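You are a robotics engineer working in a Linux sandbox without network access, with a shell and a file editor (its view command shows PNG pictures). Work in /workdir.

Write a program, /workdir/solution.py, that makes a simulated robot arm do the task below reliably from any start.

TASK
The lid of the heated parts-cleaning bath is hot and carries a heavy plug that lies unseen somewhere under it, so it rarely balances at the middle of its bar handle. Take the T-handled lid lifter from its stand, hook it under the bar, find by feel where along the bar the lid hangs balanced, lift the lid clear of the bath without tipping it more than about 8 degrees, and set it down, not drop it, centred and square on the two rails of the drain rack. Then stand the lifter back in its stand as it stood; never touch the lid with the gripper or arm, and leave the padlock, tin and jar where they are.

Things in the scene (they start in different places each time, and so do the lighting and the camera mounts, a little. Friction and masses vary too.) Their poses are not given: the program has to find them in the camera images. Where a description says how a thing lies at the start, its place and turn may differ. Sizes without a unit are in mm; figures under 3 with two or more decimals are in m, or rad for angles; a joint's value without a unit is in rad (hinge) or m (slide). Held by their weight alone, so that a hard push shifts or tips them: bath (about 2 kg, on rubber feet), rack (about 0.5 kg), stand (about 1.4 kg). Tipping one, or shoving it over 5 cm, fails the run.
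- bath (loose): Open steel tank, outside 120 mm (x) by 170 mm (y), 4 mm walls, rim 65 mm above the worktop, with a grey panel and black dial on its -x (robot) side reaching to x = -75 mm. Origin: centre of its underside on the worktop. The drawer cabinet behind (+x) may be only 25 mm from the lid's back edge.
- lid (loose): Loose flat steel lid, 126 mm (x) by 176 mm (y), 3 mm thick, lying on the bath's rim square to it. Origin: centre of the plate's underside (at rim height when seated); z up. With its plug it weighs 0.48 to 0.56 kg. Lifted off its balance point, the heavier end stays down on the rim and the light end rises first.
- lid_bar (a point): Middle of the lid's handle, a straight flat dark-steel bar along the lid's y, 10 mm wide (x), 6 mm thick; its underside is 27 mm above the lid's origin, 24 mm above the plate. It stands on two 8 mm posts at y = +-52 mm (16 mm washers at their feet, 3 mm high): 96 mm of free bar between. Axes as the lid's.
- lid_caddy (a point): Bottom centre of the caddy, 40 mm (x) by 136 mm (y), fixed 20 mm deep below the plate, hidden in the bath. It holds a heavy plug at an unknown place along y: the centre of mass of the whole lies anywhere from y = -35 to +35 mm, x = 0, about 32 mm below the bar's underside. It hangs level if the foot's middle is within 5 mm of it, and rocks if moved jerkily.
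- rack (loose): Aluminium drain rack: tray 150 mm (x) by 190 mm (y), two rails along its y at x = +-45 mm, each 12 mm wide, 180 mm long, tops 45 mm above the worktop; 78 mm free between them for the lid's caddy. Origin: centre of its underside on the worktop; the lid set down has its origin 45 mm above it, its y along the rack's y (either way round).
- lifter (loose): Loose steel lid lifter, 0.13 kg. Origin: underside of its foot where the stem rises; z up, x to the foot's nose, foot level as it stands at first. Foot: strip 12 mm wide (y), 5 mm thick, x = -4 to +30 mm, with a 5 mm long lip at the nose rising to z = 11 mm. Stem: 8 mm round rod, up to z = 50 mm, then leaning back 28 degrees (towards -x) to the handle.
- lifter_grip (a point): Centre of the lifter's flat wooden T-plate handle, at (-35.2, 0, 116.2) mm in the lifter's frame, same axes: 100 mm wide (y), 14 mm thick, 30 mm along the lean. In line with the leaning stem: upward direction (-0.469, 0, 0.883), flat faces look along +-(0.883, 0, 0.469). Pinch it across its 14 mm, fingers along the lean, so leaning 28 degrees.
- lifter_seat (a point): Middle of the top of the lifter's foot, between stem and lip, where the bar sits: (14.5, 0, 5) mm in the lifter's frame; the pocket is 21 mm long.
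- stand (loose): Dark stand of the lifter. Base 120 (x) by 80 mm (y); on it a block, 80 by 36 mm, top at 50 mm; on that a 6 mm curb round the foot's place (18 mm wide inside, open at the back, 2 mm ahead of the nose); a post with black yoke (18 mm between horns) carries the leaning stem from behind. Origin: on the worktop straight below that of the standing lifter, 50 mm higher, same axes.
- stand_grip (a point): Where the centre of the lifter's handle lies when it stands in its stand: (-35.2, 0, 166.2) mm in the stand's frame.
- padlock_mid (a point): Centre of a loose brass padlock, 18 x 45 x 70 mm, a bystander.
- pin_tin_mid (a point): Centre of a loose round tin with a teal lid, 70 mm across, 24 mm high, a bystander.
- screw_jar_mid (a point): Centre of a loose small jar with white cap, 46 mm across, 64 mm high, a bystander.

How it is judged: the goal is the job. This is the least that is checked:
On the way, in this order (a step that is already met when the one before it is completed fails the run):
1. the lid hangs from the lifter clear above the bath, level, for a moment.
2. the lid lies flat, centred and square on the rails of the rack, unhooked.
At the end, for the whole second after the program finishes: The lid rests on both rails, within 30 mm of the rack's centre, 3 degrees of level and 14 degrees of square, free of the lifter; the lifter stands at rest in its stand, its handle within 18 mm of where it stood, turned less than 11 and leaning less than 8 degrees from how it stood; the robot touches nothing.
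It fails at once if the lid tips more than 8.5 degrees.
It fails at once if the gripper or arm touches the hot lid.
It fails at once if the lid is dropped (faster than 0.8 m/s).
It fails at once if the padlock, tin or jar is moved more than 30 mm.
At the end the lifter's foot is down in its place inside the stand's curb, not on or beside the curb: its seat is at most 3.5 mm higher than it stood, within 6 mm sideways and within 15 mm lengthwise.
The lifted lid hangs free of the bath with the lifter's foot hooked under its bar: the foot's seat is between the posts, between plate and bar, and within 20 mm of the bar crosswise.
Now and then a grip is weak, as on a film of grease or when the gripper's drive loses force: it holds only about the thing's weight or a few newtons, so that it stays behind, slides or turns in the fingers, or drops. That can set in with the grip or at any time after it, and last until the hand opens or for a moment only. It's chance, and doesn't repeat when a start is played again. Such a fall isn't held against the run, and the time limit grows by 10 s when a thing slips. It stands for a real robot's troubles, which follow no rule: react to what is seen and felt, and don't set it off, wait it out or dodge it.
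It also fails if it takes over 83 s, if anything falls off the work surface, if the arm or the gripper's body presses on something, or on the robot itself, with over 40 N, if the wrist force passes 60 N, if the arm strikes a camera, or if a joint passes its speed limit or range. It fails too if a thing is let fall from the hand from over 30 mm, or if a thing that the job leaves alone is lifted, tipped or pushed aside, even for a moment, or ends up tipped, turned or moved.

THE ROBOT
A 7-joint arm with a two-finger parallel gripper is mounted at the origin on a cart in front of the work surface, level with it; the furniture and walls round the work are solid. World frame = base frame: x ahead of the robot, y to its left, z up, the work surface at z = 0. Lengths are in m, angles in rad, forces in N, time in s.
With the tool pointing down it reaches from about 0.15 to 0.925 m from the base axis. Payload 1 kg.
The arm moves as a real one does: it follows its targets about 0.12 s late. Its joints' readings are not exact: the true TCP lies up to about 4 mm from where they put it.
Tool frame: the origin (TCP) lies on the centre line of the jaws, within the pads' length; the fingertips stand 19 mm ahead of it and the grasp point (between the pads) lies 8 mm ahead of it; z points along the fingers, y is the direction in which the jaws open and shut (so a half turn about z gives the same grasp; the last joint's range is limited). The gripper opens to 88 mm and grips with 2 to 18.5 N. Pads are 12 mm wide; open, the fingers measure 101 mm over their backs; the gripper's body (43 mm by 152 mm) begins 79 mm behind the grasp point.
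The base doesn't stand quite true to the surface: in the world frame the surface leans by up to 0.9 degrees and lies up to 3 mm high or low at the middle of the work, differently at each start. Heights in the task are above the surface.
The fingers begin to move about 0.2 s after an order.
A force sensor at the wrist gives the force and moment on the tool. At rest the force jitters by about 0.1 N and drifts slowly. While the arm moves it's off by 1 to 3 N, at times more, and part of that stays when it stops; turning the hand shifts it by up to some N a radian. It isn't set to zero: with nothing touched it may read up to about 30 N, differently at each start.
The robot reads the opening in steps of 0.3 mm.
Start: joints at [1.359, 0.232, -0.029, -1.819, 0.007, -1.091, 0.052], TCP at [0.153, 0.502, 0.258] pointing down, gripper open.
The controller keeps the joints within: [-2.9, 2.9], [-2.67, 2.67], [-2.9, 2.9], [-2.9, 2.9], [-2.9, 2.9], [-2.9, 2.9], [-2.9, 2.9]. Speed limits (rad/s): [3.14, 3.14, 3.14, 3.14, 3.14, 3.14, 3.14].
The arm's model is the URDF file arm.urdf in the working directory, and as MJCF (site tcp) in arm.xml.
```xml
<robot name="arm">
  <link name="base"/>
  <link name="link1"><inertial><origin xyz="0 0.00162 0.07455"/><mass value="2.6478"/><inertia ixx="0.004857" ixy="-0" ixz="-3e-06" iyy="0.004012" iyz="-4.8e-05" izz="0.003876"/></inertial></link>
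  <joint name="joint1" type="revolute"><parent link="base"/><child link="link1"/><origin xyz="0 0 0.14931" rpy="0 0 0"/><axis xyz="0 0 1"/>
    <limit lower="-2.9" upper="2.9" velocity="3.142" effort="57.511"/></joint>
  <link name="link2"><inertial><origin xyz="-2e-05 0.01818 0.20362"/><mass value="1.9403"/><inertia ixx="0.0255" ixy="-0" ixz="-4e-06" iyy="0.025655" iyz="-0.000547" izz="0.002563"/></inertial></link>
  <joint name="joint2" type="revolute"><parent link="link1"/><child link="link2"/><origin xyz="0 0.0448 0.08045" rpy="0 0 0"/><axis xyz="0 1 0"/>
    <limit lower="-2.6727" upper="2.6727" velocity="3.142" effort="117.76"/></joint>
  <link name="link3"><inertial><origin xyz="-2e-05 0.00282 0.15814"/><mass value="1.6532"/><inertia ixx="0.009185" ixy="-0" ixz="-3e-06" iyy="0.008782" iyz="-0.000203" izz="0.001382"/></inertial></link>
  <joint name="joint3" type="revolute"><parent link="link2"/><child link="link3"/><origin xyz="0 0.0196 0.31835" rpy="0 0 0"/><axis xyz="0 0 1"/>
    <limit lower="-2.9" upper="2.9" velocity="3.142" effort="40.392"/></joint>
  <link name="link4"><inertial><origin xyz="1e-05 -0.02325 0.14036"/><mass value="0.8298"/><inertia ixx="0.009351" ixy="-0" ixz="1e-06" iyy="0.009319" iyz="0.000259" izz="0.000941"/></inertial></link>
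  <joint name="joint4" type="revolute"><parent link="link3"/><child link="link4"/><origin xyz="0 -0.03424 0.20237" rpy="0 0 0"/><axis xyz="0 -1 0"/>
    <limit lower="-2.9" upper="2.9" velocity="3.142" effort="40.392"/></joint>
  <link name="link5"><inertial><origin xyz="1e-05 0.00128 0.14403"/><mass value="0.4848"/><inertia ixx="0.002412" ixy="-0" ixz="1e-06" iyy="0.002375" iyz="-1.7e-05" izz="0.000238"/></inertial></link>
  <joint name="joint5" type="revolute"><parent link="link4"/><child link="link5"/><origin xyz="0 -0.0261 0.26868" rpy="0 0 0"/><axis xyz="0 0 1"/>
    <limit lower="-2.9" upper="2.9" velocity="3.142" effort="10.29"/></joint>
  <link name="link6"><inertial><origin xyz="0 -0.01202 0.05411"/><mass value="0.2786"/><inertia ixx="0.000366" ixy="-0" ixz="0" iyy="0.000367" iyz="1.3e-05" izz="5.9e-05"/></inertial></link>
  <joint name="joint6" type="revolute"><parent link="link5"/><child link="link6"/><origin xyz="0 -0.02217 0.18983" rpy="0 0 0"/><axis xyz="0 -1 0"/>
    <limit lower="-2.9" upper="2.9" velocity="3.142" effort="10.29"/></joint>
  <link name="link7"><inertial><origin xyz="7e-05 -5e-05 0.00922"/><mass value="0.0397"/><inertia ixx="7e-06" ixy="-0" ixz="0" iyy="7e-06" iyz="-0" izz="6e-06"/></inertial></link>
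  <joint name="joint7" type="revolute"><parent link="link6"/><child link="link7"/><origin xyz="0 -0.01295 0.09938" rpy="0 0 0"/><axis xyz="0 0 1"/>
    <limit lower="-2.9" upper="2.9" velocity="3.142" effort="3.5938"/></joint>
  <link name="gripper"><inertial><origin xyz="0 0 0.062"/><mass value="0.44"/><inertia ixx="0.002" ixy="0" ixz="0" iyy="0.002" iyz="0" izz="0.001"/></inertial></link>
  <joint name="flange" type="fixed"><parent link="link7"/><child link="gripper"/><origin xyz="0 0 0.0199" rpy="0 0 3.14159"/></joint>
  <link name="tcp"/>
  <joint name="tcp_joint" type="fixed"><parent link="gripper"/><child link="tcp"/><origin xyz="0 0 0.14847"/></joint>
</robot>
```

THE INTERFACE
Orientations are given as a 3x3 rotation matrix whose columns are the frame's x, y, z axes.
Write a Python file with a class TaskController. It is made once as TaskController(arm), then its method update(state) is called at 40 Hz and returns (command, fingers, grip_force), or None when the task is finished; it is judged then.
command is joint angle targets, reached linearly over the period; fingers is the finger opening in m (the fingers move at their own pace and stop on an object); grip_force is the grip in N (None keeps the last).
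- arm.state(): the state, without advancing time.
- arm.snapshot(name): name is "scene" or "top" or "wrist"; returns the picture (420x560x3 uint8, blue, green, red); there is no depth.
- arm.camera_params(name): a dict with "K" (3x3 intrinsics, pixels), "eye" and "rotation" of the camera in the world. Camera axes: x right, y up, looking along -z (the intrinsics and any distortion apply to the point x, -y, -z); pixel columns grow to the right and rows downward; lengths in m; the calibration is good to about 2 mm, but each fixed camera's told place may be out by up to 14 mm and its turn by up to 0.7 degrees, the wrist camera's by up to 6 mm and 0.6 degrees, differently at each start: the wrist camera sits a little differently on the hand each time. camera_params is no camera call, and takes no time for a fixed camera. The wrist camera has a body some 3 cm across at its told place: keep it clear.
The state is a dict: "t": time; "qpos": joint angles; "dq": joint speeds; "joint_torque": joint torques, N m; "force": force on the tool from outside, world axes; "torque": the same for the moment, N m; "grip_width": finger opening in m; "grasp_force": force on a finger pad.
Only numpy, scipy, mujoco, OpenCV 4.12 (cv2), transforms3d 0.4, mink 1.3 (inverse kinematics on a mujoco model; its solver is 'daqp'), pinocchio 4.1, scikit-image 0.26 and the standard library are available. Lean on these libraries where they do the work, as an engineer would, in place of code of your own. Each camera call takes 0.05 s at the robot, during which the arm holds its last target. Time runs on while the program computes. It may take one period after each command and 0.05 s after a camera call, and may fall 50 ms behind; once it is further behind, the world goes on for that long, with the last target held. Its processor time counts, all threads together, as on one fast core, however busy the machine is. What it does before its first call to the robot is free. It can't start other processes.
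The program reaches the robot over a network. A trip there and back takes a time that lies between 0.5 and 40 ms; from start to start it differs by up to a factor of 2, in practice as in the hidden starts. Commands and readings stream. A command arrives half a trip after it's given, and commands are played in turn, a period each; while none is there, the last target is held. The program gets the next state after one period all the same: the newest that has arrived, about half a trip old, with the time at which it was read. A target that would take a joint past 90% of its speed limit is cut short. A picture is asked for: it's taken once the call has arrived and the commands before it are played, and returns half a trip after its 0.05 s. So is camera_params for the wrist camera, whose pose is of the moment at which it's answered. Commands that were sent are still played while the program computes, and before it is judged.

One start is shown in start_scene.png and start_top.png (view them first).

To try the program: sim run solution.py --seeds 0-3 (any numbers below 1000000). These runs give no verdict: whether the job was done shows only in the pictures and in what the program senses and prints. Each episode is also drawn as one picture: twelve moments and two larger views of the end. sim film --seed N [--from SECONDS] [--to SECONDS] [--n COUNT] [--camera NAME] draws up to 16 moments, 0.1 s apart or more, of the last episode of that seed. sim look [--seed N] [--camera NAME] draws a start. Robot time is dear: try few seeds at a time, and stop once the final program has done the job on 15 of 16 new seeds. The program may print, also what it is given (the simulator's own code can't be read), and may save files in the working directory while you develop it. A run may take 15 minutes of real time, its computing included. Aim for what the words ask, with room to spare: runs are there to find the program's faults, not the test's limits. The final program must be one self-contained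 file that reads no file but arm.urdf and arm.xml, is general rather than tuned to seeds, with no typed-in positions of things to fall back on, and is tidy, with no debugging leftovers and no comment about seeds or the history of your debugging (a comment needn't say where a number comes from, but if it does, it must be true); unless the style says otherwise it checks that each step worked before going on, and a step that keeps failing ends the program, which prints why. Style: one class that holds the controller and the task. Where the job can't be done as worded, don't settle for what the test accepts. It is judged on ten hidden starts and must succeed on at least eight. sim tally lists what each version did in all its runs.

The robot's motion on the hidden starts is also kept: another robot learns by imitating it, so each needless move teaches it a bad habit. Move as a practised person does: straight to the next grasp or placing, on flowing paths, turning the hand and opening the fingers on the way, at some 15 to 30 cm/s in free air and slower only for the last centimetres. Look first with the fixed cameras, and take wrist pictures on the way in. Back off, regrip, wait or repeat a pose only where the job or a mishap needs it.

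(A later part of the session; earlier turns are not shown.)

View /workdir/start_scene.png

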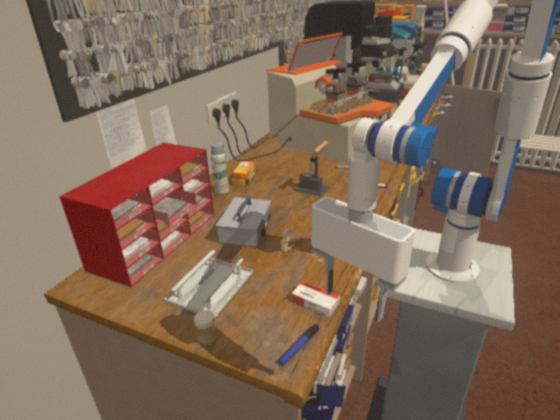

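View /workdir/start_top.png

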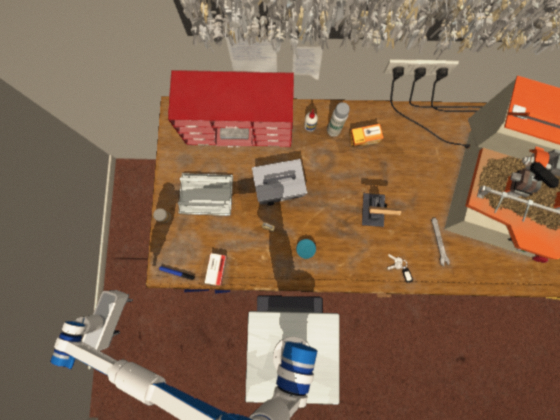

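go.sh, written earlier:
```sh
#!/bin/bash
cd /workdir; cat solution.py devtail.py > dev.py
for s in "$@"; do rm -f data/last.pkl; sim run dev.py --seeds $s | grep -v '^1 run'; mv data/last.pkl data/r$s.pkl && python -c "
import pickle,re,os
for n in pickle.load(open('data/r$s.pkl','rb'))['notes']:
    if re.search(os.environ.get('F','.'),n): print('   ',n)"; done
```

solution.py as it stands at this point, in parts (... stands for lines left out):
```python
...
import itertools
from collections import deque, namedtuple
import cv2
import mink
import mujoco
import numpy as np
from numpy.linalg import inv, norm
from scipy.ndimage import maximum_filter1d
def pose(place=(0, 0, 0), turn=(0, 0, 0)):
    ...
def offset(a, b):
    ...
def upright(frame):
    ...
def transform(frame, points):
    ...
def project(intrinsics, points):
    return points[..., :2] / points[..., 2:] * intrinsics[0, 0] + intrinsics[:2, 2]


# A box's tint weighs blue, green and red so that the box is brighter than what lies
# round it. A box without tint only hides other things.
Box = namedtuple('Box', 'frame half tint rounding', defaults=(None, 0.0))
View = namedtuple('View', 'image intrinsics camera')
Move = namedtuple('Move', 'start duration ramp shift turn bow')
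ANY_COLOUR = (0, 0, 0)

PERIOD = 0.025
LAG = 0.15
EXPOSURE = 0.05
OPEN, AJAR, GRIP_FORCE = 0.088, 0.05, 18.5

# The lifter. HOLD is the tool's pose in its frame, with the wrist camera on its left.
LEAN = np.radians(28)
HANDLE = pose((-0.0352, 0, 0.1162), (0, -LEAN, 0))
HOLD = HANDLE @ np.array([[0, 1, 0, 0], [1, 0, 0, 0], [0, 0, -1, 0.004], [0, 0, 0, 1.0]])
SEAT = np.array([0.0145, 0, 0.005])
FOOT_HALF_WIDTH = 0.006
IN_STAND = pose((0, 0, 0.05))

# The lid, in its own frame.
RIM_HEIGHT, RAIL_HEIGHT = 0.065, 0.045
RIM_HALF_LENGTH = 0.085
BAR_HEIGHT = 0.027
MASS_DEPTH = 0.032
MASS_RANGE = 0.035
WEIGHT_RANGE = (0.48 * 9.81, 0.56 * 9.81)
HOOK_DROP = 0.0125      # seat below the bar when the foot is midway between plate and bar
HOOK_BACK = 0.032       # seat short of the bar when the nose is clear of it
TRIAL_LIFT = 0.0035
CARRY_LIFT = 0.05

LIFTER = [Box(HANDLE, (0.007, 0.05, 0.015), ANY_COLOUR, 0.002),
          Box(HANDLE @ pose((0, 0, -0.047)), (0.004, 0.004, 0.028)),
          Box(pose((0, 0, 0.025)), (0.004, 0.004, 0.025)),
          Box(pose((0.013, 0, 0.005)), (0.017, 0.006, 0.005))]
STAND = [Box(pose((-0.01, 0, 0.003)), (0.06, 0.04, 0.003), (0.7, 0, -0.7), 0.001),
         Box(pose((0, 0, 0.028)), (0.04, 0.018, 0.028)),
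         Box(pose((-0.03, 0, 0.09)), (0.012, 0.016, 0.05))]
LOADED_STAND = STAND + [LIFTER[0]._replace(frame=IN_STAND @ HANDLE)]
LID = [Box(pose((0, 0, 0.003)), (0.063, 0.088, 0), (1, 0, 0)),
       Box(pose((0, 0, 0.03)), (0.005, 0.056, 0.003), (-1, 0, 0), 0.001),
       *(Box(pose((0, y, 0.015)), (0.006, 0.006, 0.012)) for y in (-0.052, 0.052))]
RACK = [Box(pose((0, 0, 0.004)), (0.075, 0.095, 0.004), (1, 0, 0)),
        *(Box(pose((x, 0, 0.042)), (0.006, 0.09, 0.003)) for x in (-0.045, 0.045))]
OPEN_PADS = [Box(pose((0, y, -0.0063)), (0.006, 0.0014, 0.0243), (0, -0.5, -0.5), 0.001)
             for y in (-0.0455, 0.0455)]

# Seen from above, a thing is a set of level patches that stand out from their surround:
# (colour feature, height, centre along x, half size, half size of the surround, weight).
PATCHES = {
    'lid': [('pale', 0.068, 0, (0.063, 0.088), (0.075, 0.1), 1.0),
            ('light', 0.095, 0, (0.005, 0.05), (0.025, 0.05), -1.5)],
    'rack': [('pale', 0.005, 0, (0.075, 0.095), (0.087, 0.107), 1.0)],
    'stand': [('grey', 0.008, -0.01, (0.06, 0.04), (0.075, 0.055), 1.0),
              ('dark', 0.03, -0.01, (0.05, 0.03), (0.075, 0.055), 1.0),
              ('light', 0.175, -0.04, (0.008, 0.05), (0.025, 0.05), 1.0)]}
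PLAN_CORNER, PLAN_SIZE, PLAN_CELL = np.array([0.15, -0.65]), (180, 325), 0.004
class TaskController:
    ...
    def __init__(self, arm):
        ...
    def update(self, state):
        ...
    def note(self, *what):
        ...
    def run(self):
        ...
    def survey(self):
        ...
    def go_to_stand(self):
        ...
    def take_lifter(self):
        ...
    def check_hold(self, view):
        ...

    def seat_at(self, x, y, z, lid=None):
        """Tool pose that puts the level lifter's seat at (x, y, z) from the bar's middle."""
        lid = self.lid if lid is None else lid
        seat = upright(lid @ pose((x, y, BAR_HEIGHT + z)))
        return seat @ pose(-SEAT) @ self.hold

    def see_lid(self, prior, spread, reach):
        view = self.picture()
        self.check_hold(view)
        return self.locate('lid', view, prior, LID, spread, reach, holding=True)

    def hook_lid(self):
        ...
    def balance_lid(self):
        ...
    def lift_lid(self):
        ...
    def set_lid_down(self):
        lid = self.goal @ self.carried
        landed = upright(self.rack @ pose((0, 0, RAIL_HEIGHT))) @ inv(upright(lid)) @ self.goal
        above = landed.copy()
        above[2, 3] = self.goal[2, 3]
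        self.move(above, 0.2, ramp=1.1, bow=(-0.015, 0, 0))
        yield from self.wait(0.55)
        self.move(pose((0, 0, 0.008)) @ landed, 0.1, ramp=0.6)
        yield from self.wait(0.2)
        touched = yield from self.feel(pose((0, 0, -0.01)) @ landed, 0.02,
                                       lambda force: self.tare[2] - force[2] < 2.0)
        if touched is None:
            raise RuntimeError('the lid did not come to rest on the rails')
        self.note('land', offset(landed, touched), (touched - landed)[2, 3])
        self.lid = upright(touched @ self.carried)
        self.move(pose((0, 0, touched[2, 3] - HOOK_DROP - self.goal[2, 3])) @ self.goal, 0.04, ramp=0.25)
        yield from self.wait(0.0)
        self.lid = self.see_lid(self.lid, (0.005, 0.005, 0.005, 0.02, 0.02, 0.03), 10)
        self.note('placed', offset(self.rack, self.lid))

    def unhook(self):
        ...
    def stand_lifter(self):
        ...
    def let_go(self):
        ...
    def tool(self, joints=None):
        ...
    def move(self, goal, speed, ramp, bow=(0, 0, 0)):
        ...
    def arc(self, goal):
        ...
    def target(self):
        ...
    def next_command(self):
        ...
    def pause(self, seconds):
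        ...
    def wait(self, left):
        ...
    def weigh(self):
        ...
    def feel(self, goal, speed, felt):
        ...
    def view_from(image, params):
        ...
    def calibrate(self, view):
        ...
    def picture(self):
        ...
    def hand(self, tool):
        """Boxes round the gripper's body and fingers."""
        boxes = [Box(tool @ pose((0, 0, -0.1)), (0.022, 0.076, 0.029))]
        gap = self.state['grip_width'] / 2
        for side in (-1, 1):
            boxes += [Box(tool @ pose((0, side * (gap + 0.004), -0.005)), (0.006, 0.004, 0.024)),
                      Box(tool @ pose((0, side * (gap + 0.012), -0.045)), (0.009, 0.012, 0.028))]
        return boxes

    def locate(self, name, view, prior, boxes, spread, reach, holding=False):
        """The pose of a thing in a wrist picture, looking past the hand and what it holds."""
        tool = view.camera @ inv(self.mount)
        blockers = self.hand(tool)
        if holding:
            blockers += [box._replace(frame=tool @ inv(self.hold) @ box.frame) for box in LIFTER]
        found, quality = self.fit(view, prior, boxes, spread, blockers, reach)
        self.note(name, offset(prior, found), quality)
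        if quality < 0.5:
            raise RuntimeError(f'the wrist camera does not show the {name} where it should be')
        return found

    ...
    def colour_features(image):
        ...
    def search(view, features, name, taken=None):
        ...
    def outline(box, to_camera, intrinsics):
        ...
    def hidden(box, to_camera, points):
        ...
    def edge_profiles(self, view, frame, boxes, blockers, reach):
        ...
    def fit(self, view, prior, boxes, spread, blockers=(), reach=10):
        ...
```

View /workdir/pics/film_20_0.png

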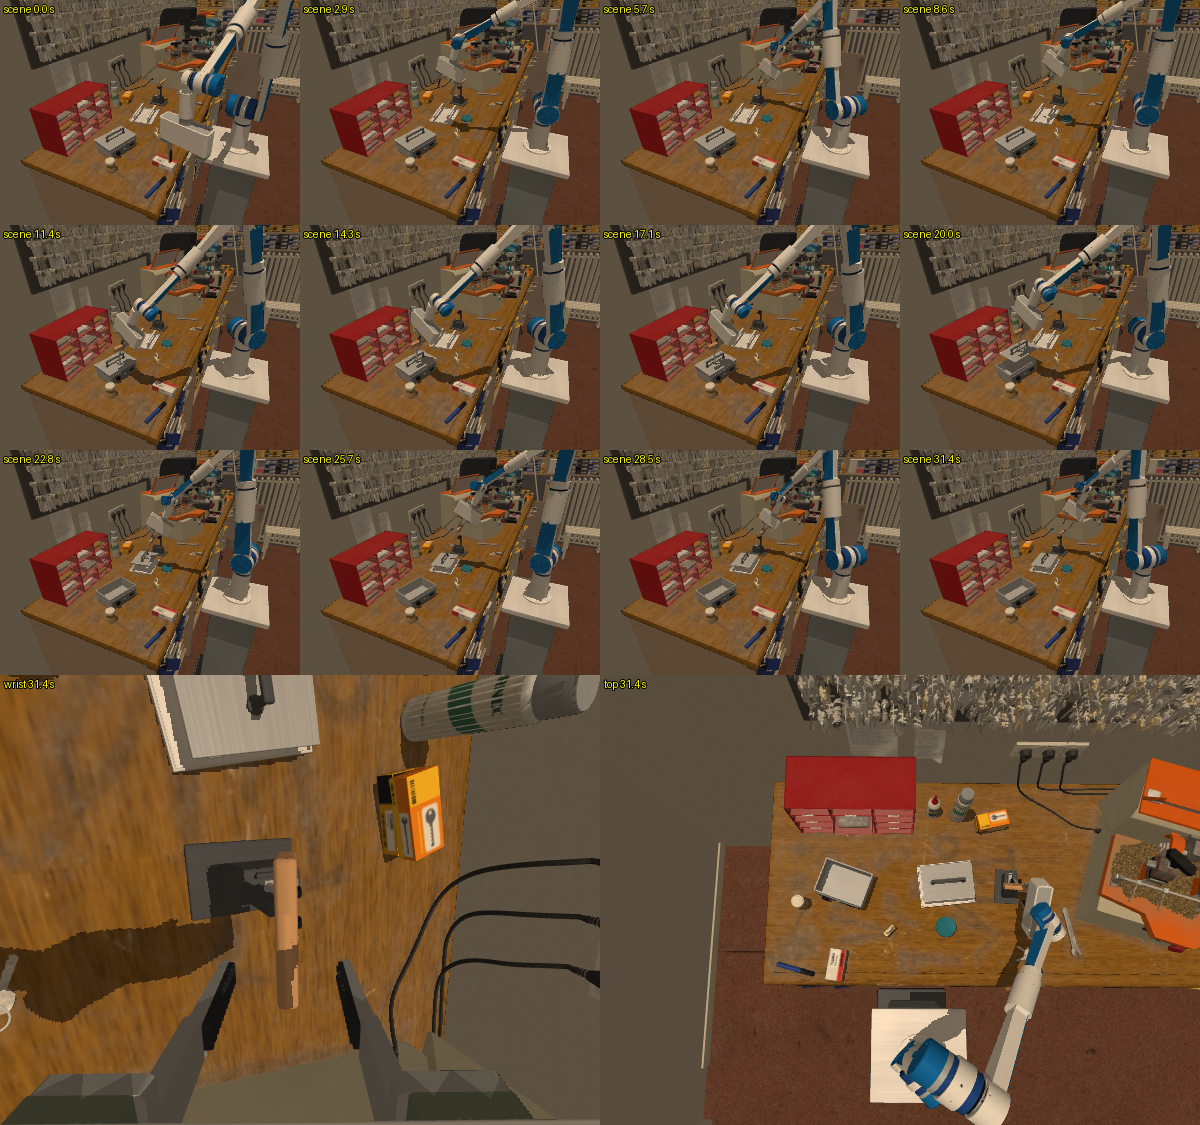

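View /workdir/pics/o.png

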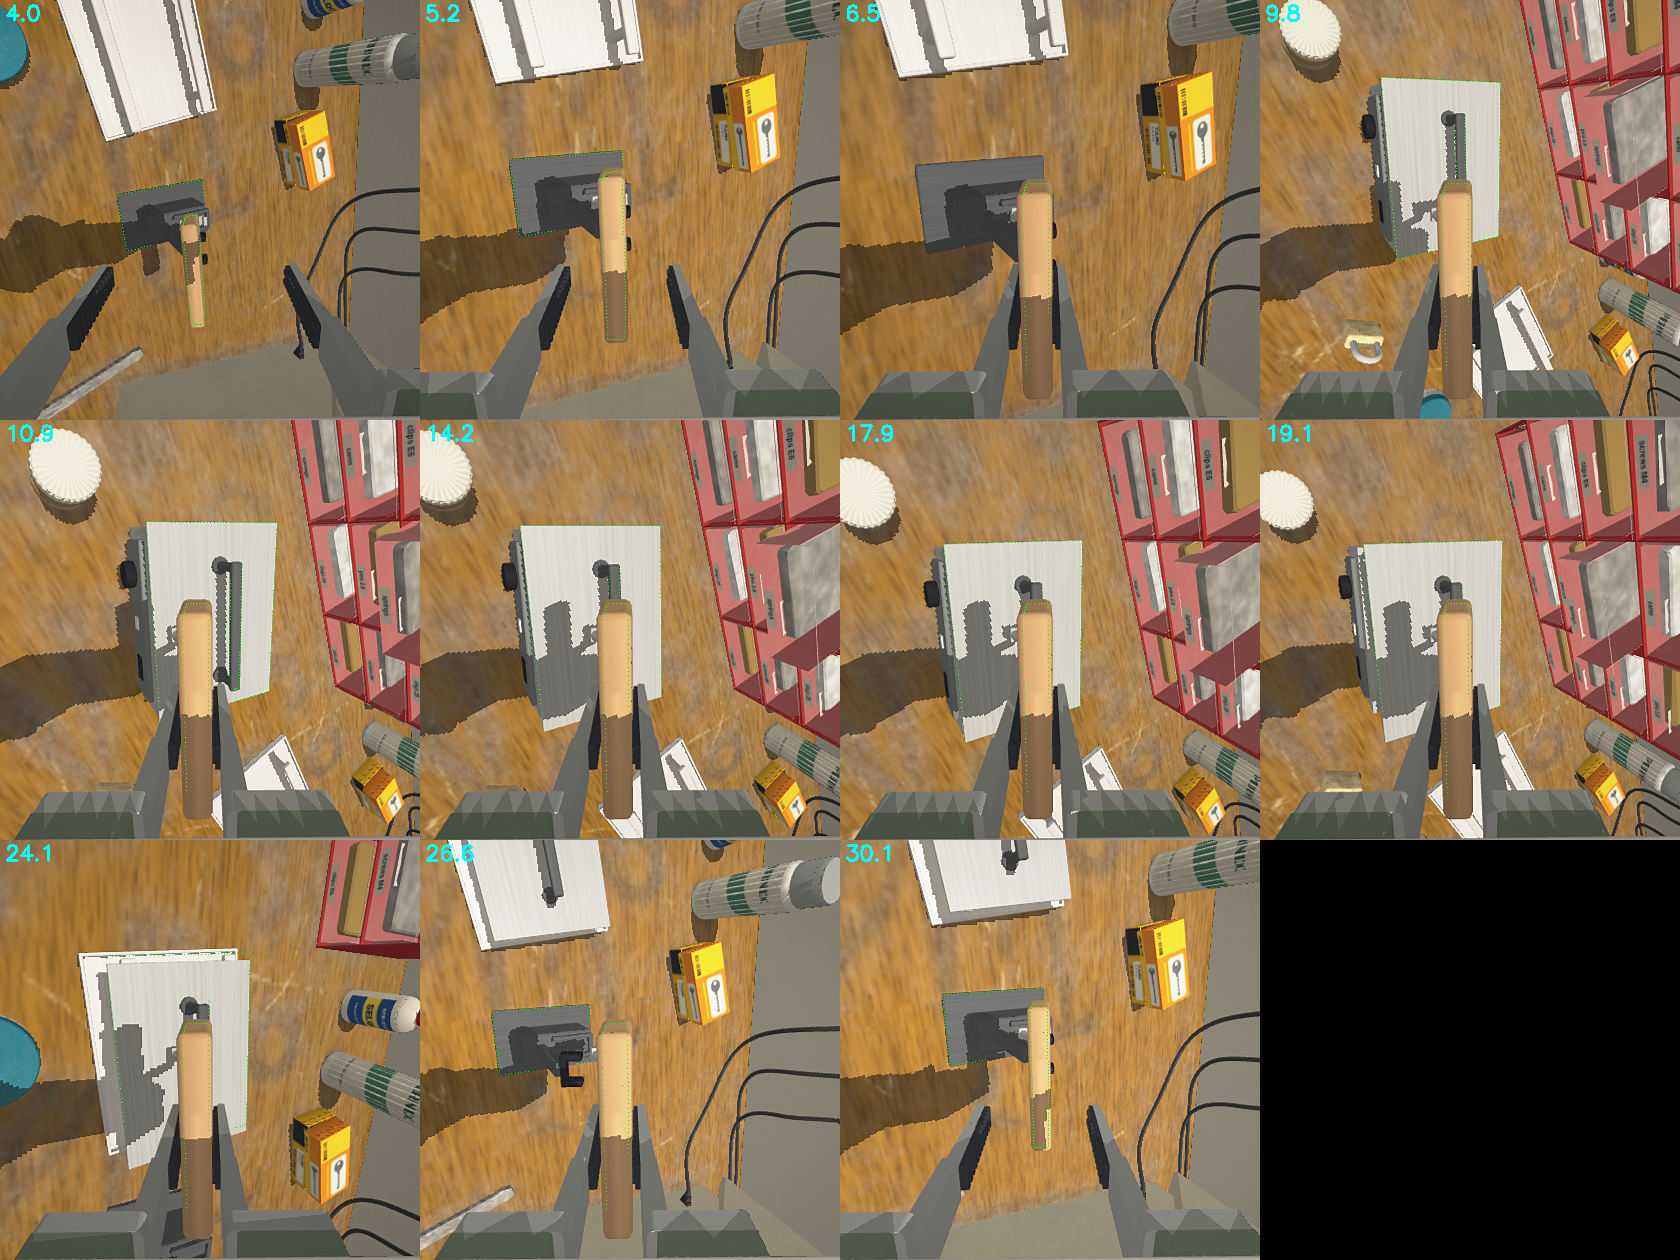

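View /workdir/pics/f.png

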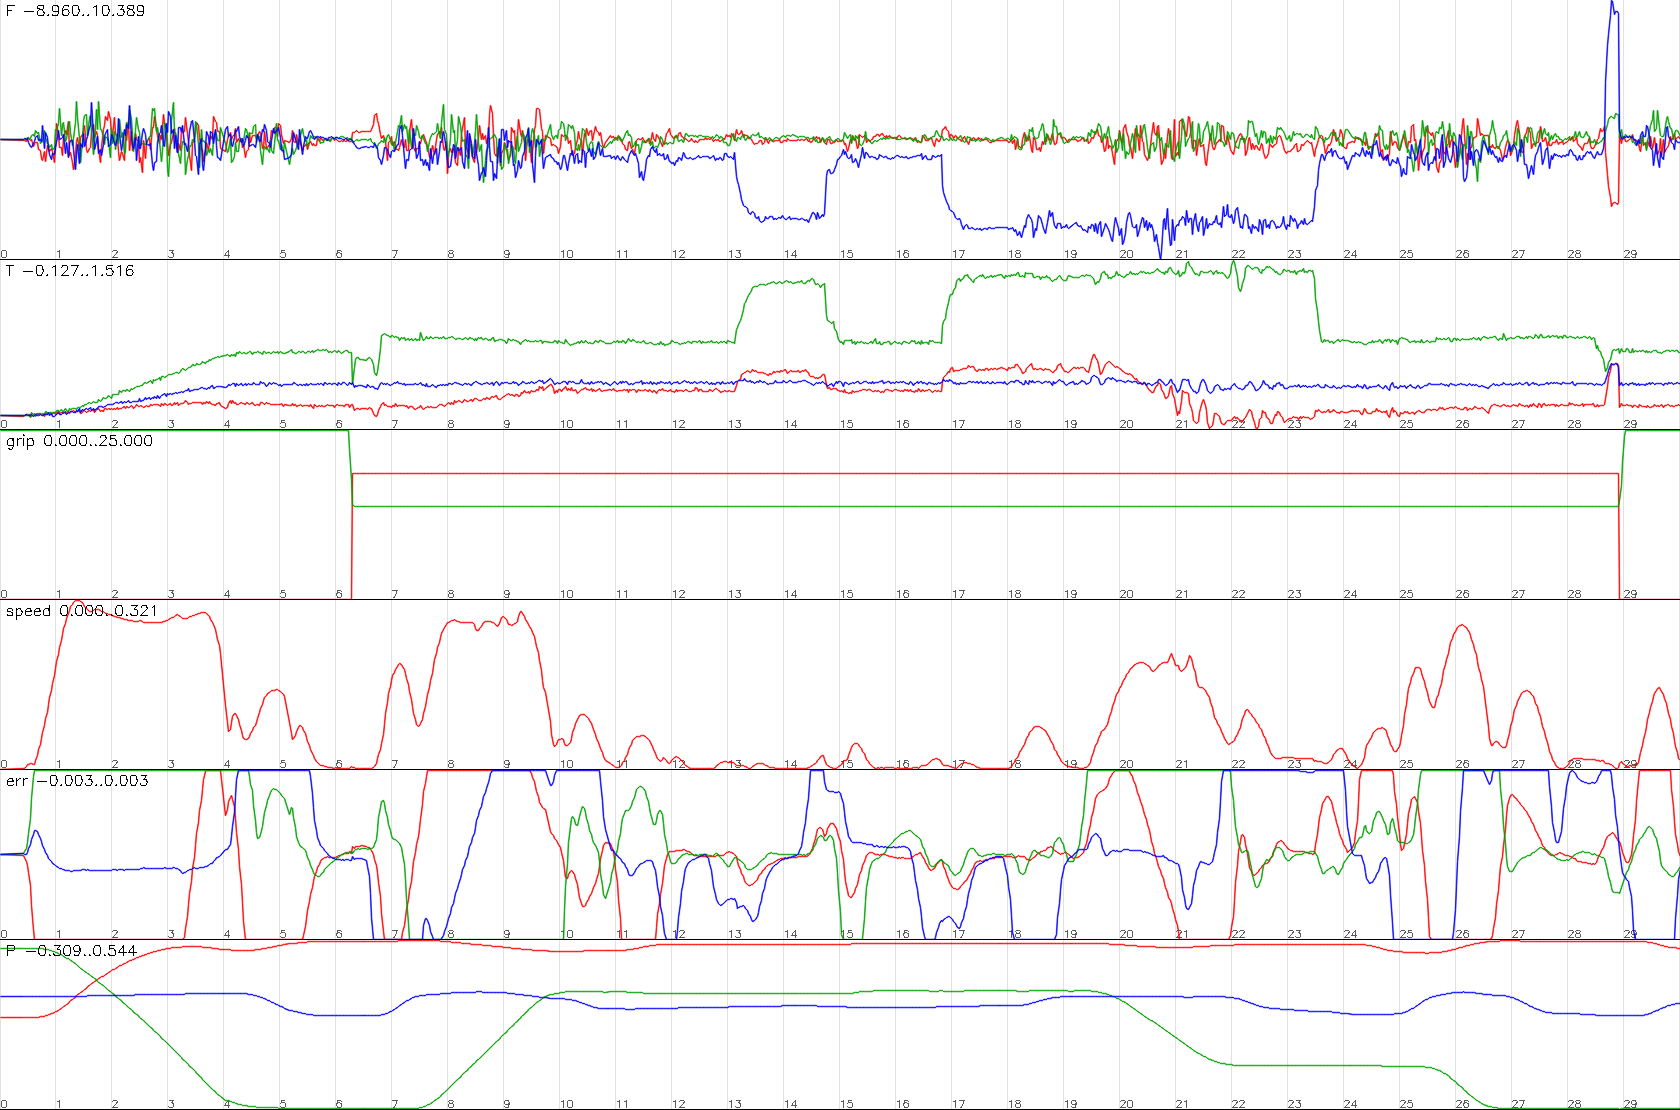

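```bash
cd /workdir; python - <<'E'
s=open('solution.py').read()
s=s.replace("Box(tool @ pose((0, 0, -0.1)), (0.022, 0.076, 0.029))","Box(tool @ pose((0, 0, -0.11)), (0.021, 0.076, 0.03))")
s=s.replace("RACK = [Box","LID_ON_RACK = [LID[0]._replace(tint=ANY_COLOUR)] + LID[1:]\nRACK = [Box")
s=s.replace("def see_lid(self, prior, spread, reach):","def see_lid(self, prior, spread, reach, boxes=LID):").replace("view, prior, LID, spread","view, prior, boxes, spread")
s=s.replace("(0.005, 0.005, 0.005, 0.02, 0.02, 0.03), 10)\n        self.note('placed'","(0.003, 0.003, 0.003, 0.02, 0.02, 0.03), 4, LID_ON_RACK)\n        self.note('placed'")
s=s.replace("pose((0, 0, -0.01)) @ landed","pose((0, 0, -0.015)) @ landed")
open('solution.py','w').write(s)
E
./go.sh 1 2 3 4
```

```text
seed 1: ran (32.13 s, 0.3 s of it while the program computed)
  peaks (forces smoothed over 0.04 s; joint_speed as a share of its limit): {'wrist_N': 10.39, 'joint_speed': 0.37}
  printed:
    Done.
seed 1 drawn, picture: /workdir/pics/film_21_1.png
    0.0 calib [-4.3 1.2 -0.2 -0.0 0.0 -0.3] 0.9758
    0.0 survey [498.0 94.4 65.0 0.0 -0.0 13.6] [575.4 315.1 0.0 -0.0 -0.0 -2.2] [566.0 -362.0 0.0 0.0 0.0 -24.0]
    4.1 stand [19.2 -21.1 -4.7 -0.6 -0.6 2.4] 0.8212
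    5.4 stand [-0.6 2.7 -0.7 -0.0 -0.0 -0.3] 0.8723
    6.7 grip 0.014 18.42
    6.7 hold [0.5 0.7 1.4 -0.0 0.1 1.0] 0.75
    9.5 hold [0.5 0.6 1.2 0.0 0.1 1.0] 0.8158
    9.5 lid [1.2 8.3 -4.7 -0.4 1.1 0.5] 0.9614
    10.6 hold [0.5 0.6 1.2 -0.0 0.1 1.1] 0.8421
    10.6 lid [0.5 -0.4 1.4 0.1 0.2 0.0] 0.9904
    13.1 touch [0.1 -1.1 0.4 0.1 0.0 0.0]
    14.1 hold [0.5 0.8 -0.3 -0.0 0.1 0.9] 0.8816
    14.1 lid [0.3 -1.1 -2.1 -1.0 -0.2 0.3] 1
    14.1 probe 0 [-0.04 -0.25 4.51] [0.3 -1.1 1.4 -1.0 -0.2 0.3]
    16.9 touch [0.1 0.0 -0.8 0.0 0.0 -0.0]
    17.9 hold [0.5 0.7 -0.5 -0.0 0.1 0.9] 0.8421
    17.9 lid [3.3 -1.5 -0.9 -0.1 -0.4 1.5] 0.9237
    17.9 probe 0.01683 [-0.06 -0.19 5.21] [3.3 -1.5 2.6 -0.1 -0.4 1.5]
    19.2 hold [0.5 0.6 -0.5 -0.0 0.1 0.9] 0.8553
    19.2 lid [0.6 -0.0 -0.7 -0.1 -0.0 -0.1] 0.7899
    19.2 hang [2.8 -1.9 48.3 -0.2 -0.4 1.4]
    22.8 land [0.4 -0.6 2.3 -0.1 0.1 -0.0] -0.002328
    23.4 hold [0.7 1.3 2.1 0.0 0.0 0.5] 0.6184
    23.4 lid [-0.7 -0.7 0.7 -0.4 0.6 0.2] 0.8595
    23.4 placed [0.0 -0.2 43.4 -0.4 0.6 0.3]
    23.4 unhook [-3.37 18.54 15.99]
    27.4 hold [0.4 0.9 -0.1 0.2 -0.0 0.9] 0.7763
    27.4 stand [-0.6 -2.1 0.1 -0.0 0.0 0.3] 1
    27.4 stand again [-0.6 -2.1 0.1 -0.0 0.0 0.3]
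    29.4 stood [-0.4 -0.2 1.3 -0.0 -0.0 -0.0]
    30.8 stand [-0.5 -0.3 -0.3 0.1 -0.3 0.0] 0.8895
    30.8 end [-1.5 -0.5 0.2 0.1 -0.3 -0.0]
seed 2: ran (32.39 s, 0.29 s of it while the program computed)
  peaks (forces smoothed over 0.04 s; joint_speed as a share of its limit): {'wrist_N': 10.08, 'joint_speed': 0.54}
  printed:
    Done.
seed 2 drawn, picture: /workdir/pics/film_22_2.png
    0.0 calib [0.1 2.5 2.1 -0.1 0.2 0.0] 0.9754
    0.0 survey [620.2 325.8 65.0 0.0 -0.0 -7.0] [545.8 -115.9 0.0 -0.0 -0.0 -12.8] [534.0 -358.0 0.0 0.0 0.0 0.0]
    4.2 stand [-14.2 -7.8 -8.9 0.6 0.2 -1.2] 0.7179
    5.4 stand [6.9 3.2 -3.2 0.1 -1.2 0.8] 0.8128
    6.7 grip 0.01372 18.47
    6.7 hold [-0.2 -2.2 1.4 -0.3 0.1 -0.3] 0.8235
    10.4 hold [-0.4 -2.2 1.5 -0.1 0.0 -0.1] 0.7176
    10.4 lid [-0.3 1.9 0.2 0.2 -0.1 0.7] 1
    11.5 hold [0.1 0.7 4.1 -0.2 0.1 -0.2] 0.8902
    11.5 lid [-0.4 -1.0 0.7 0.1 0.2 0.1] 0.9856
    13.6 touch [-0.3 -1.7 3.5 -0.0 -0.0 0.0]
    14.6 hold [0.1 0.8 4.3 -0.1 0.1 -0.1] 0.9036
    14.6 lid [0.1 -0.9 -1.6 -2.1 -0.3 0.1] 0.9773
    14.6 probe 0 [0.01 -0.08 4.15] [0.1 -0.9 1.9 -2.1 -0.3 0.1]
    17.3 touch [-0.7 -2.2 2.8 0.1 -0.1 -0.0]
    18.3 hold [0.2 0.8 4.3 -0.1 0.1 -0.1] 0.8916
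    18.3 lid [0.6 0.6 -1.3 -0.7 0.7 0.4] 1
    18.3 probe 0.02194 [-0.02 -0.11 5.15] [0.6 0.6 2.2 -0.7 0.7 0.4]
    19.6 hold [0.1 0.8 4.1 -0.1 0.1 -0.1] 0.8916
    19.6 lid [0.1 -0.2 -0.1 -0.2 0.1 -0.1] 1
    19.6 hang [0.8 0.5 48.6 -0.9 0.9 0.3]
    24.4 land [0.0 -2.5 6.8 -0.2 0.0 0.0] -0.007211
    24.9 hold [0.4 0.9 4.1 -0.2 -0.0 -0.4] 0.9747
    24.9 lid [-0.2 0.5 -0.1 -0.1 -0.1 -0.4] 0.9167
    24.9 placed [1.2 0.6 37.8 -0.1 -0.1 -0.3]
    24.9 unhook [-2.08 20.58 12.57]
    27.6 hold [-0.1 -2.2 1.4 -0.3 0.1 -0.6] 0.7882
    27.6 stand [-1.0 -2.3 1.2 -0.0 0.0 0.1] 1
    27.6 stand again [-1.0 -2.3 1.2 -0.0 0.0 0.1]
    29.7 stood [0.3 -0.4 -0.1 -0.1 -0.1 -0.0]
    31.1 stand [-0.3 0.2 1.4 0.5 -0.5 -0.1] 0.7308
    31.1 end [-1.1 -1.1 1.8 0.4 -0.5 -0.3]
seed 3: ran (31.68 s, 0.29 s of it while the program computed)
  peaks (forces smoothed over 0.04 s; joint_speed as a share of its limit): {'wrist_N': 12.09, 'joint_speed': 0.37}
  printed:
    Done.
seed 3 drawn, picture: /workdir/pics/film_23_3.png
    0.0 calib [-0.0 -1.0 -2.5 0.0 -0.0 -0.3] 0.984
    0.0 survey [630.8 -81.0 65.0 -0.0 -0.0 -21.7] [539.4 197.7 0.0 0.0 -0.0 -9.9] [598.0 -350.0 0.0 0.0 0.0 -18.0]
    4.2 stand [-1.8 7.6 -7.5 0.1 -1.6 0.4] 0.7742
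    5.3 stand [-0.0 1.1 0.8 0.1 -0.3 -0.6] 0.8777
    6.6 grip 0.014 18.5
    6.7 hold [0.2 0.8 1.1 0.0 0.0 -0.1] 0.7927
    8.9 hold [0.1 0.6 0.7 -0.0 0.0 0.2] 0.8519
    8.9 lid [-3.6 -0.1 -4.4 -0.1 -0.3 0.4] 0.9881
    10.1 hold [0.2 0.5 0.7 -0.0 0.0 0.2] 0.8642
    10.1 lid [-0.2 1.4 0.8 0.2 0.1 0.1] 0.9474
    12.5 touch [-0.1 -0.5 0.4 0.0 -0.0 0.0]
    13.5 hold [0.1 0.6 0.8 -0.1 0.1 0.0] 0.9024
    13.5 lid [0.8 -1.2 -0.7 -2.5 -0.2 0.4] 1
    13.5 probe 0 [-0.10 -0.17 3.64] [0.8 -1.2 2.8 -2.5 -0.2 0.4]
    16.5 touch [-0.2 -0.4 0.1 0.0 -0.0 0.0]
    17.6 hold [0.1 0.6 0.7 -0.1 0.1 0.1] 0.8537
    17.6 lid [2.7 0.2 -0.9 0.3 0.8 1.2] 0.9159
    17.6 probe 0.02999 [0.08 -0.05 4.93] [2.7 0.2 2.6 0.3 0.8 1.2]
    18.9 hold [0.1 0.5 0.6 -0.1 0.1 -0.1] 0.8902
    18.9 lid [0.0 -0.1 -0.0 -0.0 0.1 -0.0] 0.9151
    18.9 hang [2.9 -0.1 49.0 0.3 0.8 1.2]
    22.6 land [0.1 -0.2 1.1 -0.1 0.0 -0.0] -0.001083
    23.1 hold [0.4 0.7 1.0 0.1 -0.0 -0.1] 0.8734
    23.1 lid [0.4 -0.3 1.3 -0.1 -0.3 -0.1] 0.9903
    23.1 placed [0.9 -0.1 45.2 -0.1 -0.3 -0.1]
    23.1 unhook [-3.23 30.07 13.98]
    26.8 hold [0.3 0.7 1.0 -0.0 0.0 -0.3] 0.775
    26.8 stand [-0.2 -1.2 -1.1 -0.0 0.0 0.2] 0.9857
    26.8 stand again [-0.2 -1.2 -1.1 -0.0 0.0 0.2]
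    29.0 stood [0.5 -0.3 -0.3 -0.0 -0.1 0.0]
    30.4 stand [0.2 -0.3 -0.6 0.2 -0.3 0.0] 0.8729
    30.4 end [-1.0 -0.9 -0.4 0.2 -0.3 -0.1]
seed 4: ran (34.65 s, 0.28 s of it while the program computed)
  peaks (forces smoothed over 0.04 s; joint_speed as a share of its limit): {'wrist_N': 9.06, 'joint_speed': 0.38}
  printed:
    Done.
seed 4 drawn, picture: /workdir/pics/film_24_4.png
    0.0 calib [-0.5 -3.6 4.2 0.0 0.2 -0.3] 0.9386
    0.0 survey [518.3 360.8 65.0 -0.0 -0.0 -12.3] [562.7 60.8 0.0 -0.0 0.0 -10.0] [674.0 -134.0 0.0 0.0 0.0 0.0]
    3.6 stand [13.4 -8.3 -3.9 -0.5 -0.6 -0.2] 0.8571
    4.8 stand [-0.5 1.2 1.3 -0.1 -0.1 -0.2] 0.8984
    6.1 grip 0.014 18.44
    6.2 hold [-0.8 -0.9 -6.5 -0.0 0.1 -0.3] 0.6456
    9.3 hold [-0.5 -0.1 -2.0 0.1 0.0 -0.3] 0.8533
    9.3 lid [-5.1 3.4 -1.0 -0.8 0.5 1.1] 0.9483
    10.4 hold [-0.4 -0.1 -1.4 0.1 0.0 -0.1] 0.9487
    10.4 lid [-0.7 0.9 1.0 0.0 0.3 0.1] 0.9952
    12.8 touch [-0.1 -0.5 0.5 0.0 -0.0 0.0]
    13.8 hold [-0.2 0.1 -0.9 0.0 0.0 -0.1] 0.8846
    13.8 lid [-0.4 -1.1 -1.9 -1.4 0.5 -0.3] 1
    13.8 probe 0 [0.14 -0.17 4.99] [-0.4 -1.1 1.6 -1.4 0.5 -0.3]
    16.6 touch [-0.2 -0.5 0.3 0.0 -0.0 0.0]
    17.6 hold [-0.3 0.1 -1.2 0.0 0.0 -0.1] 0.9231
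    17.6 lid [-0.0 1.9 -1.9 1.1 0.4 -0.1] 1
    17.6 probe 0.0108 [-0.04 -0.16 5.04] [-0.0 1.9 1.6 1.1 0.4 -0.1]
    20.4 touch [-0.5 -0.6 0.3 0.0 -0.0 0.0]
    21.4 hold [-0.2 0.1 -0.8 0.1 0.0 -0.1] 0.8846
    21.4 lid [0.4 3.2 -1.4 0.2 0.6 -0.2] 1
    21.4 probe 0.006946 [0.22 -0.09 5.00] [0.4 3.2 2.1 0.2 0.6 -0.2]
    22.7 hold [0.1 0.0 -1.2 0.1 0.0 0.5] 0.9067
    22.7 lid [0.4 -0.3 -0.5 -0.3 0.0 -0.1] 0.9919
    22.7 hang [0.3 2.3 48.0 -0.0 0.7 -0.3]
    26.6 land [0.8 -0.5 2.6 -0.1 0.1 -0.0] -0.002544
    27.2 hold [-0.4 -0.0 -1.1 0.1 0.0 -0.2] 0.9487
    27.2 lid [-1.5 3.0 2.1 -0.8 0.7 -0.1] 0.76
    27.2 placed [-0.4 4.0 44.7 -0.8 0.7 -0.0]
    27.2 unhook [-0.45 -0.21 13.58]
    29.8 hold [-0.9 -0.7 -6.2 -0.2 0.1 -0.5] 0.6951
    29.8 stand [-0.4 -1.6 -0.5 -0.0 0.0 0.2] 1
    29.8 stand again [-0.4 -1.6 -0.5 -0.0 0.0 0.2]
    31.9 stood [0.5 -0.2 -0.2 -0.0 -0.1 0.0]
    33.3 stand [0.1 -0.6 -1.5 0.2 -0.3 -0.1] 0.8547
    33.3 end [-1.5 -1.2 -1.1 0.2 -0.3 -0.2]
```

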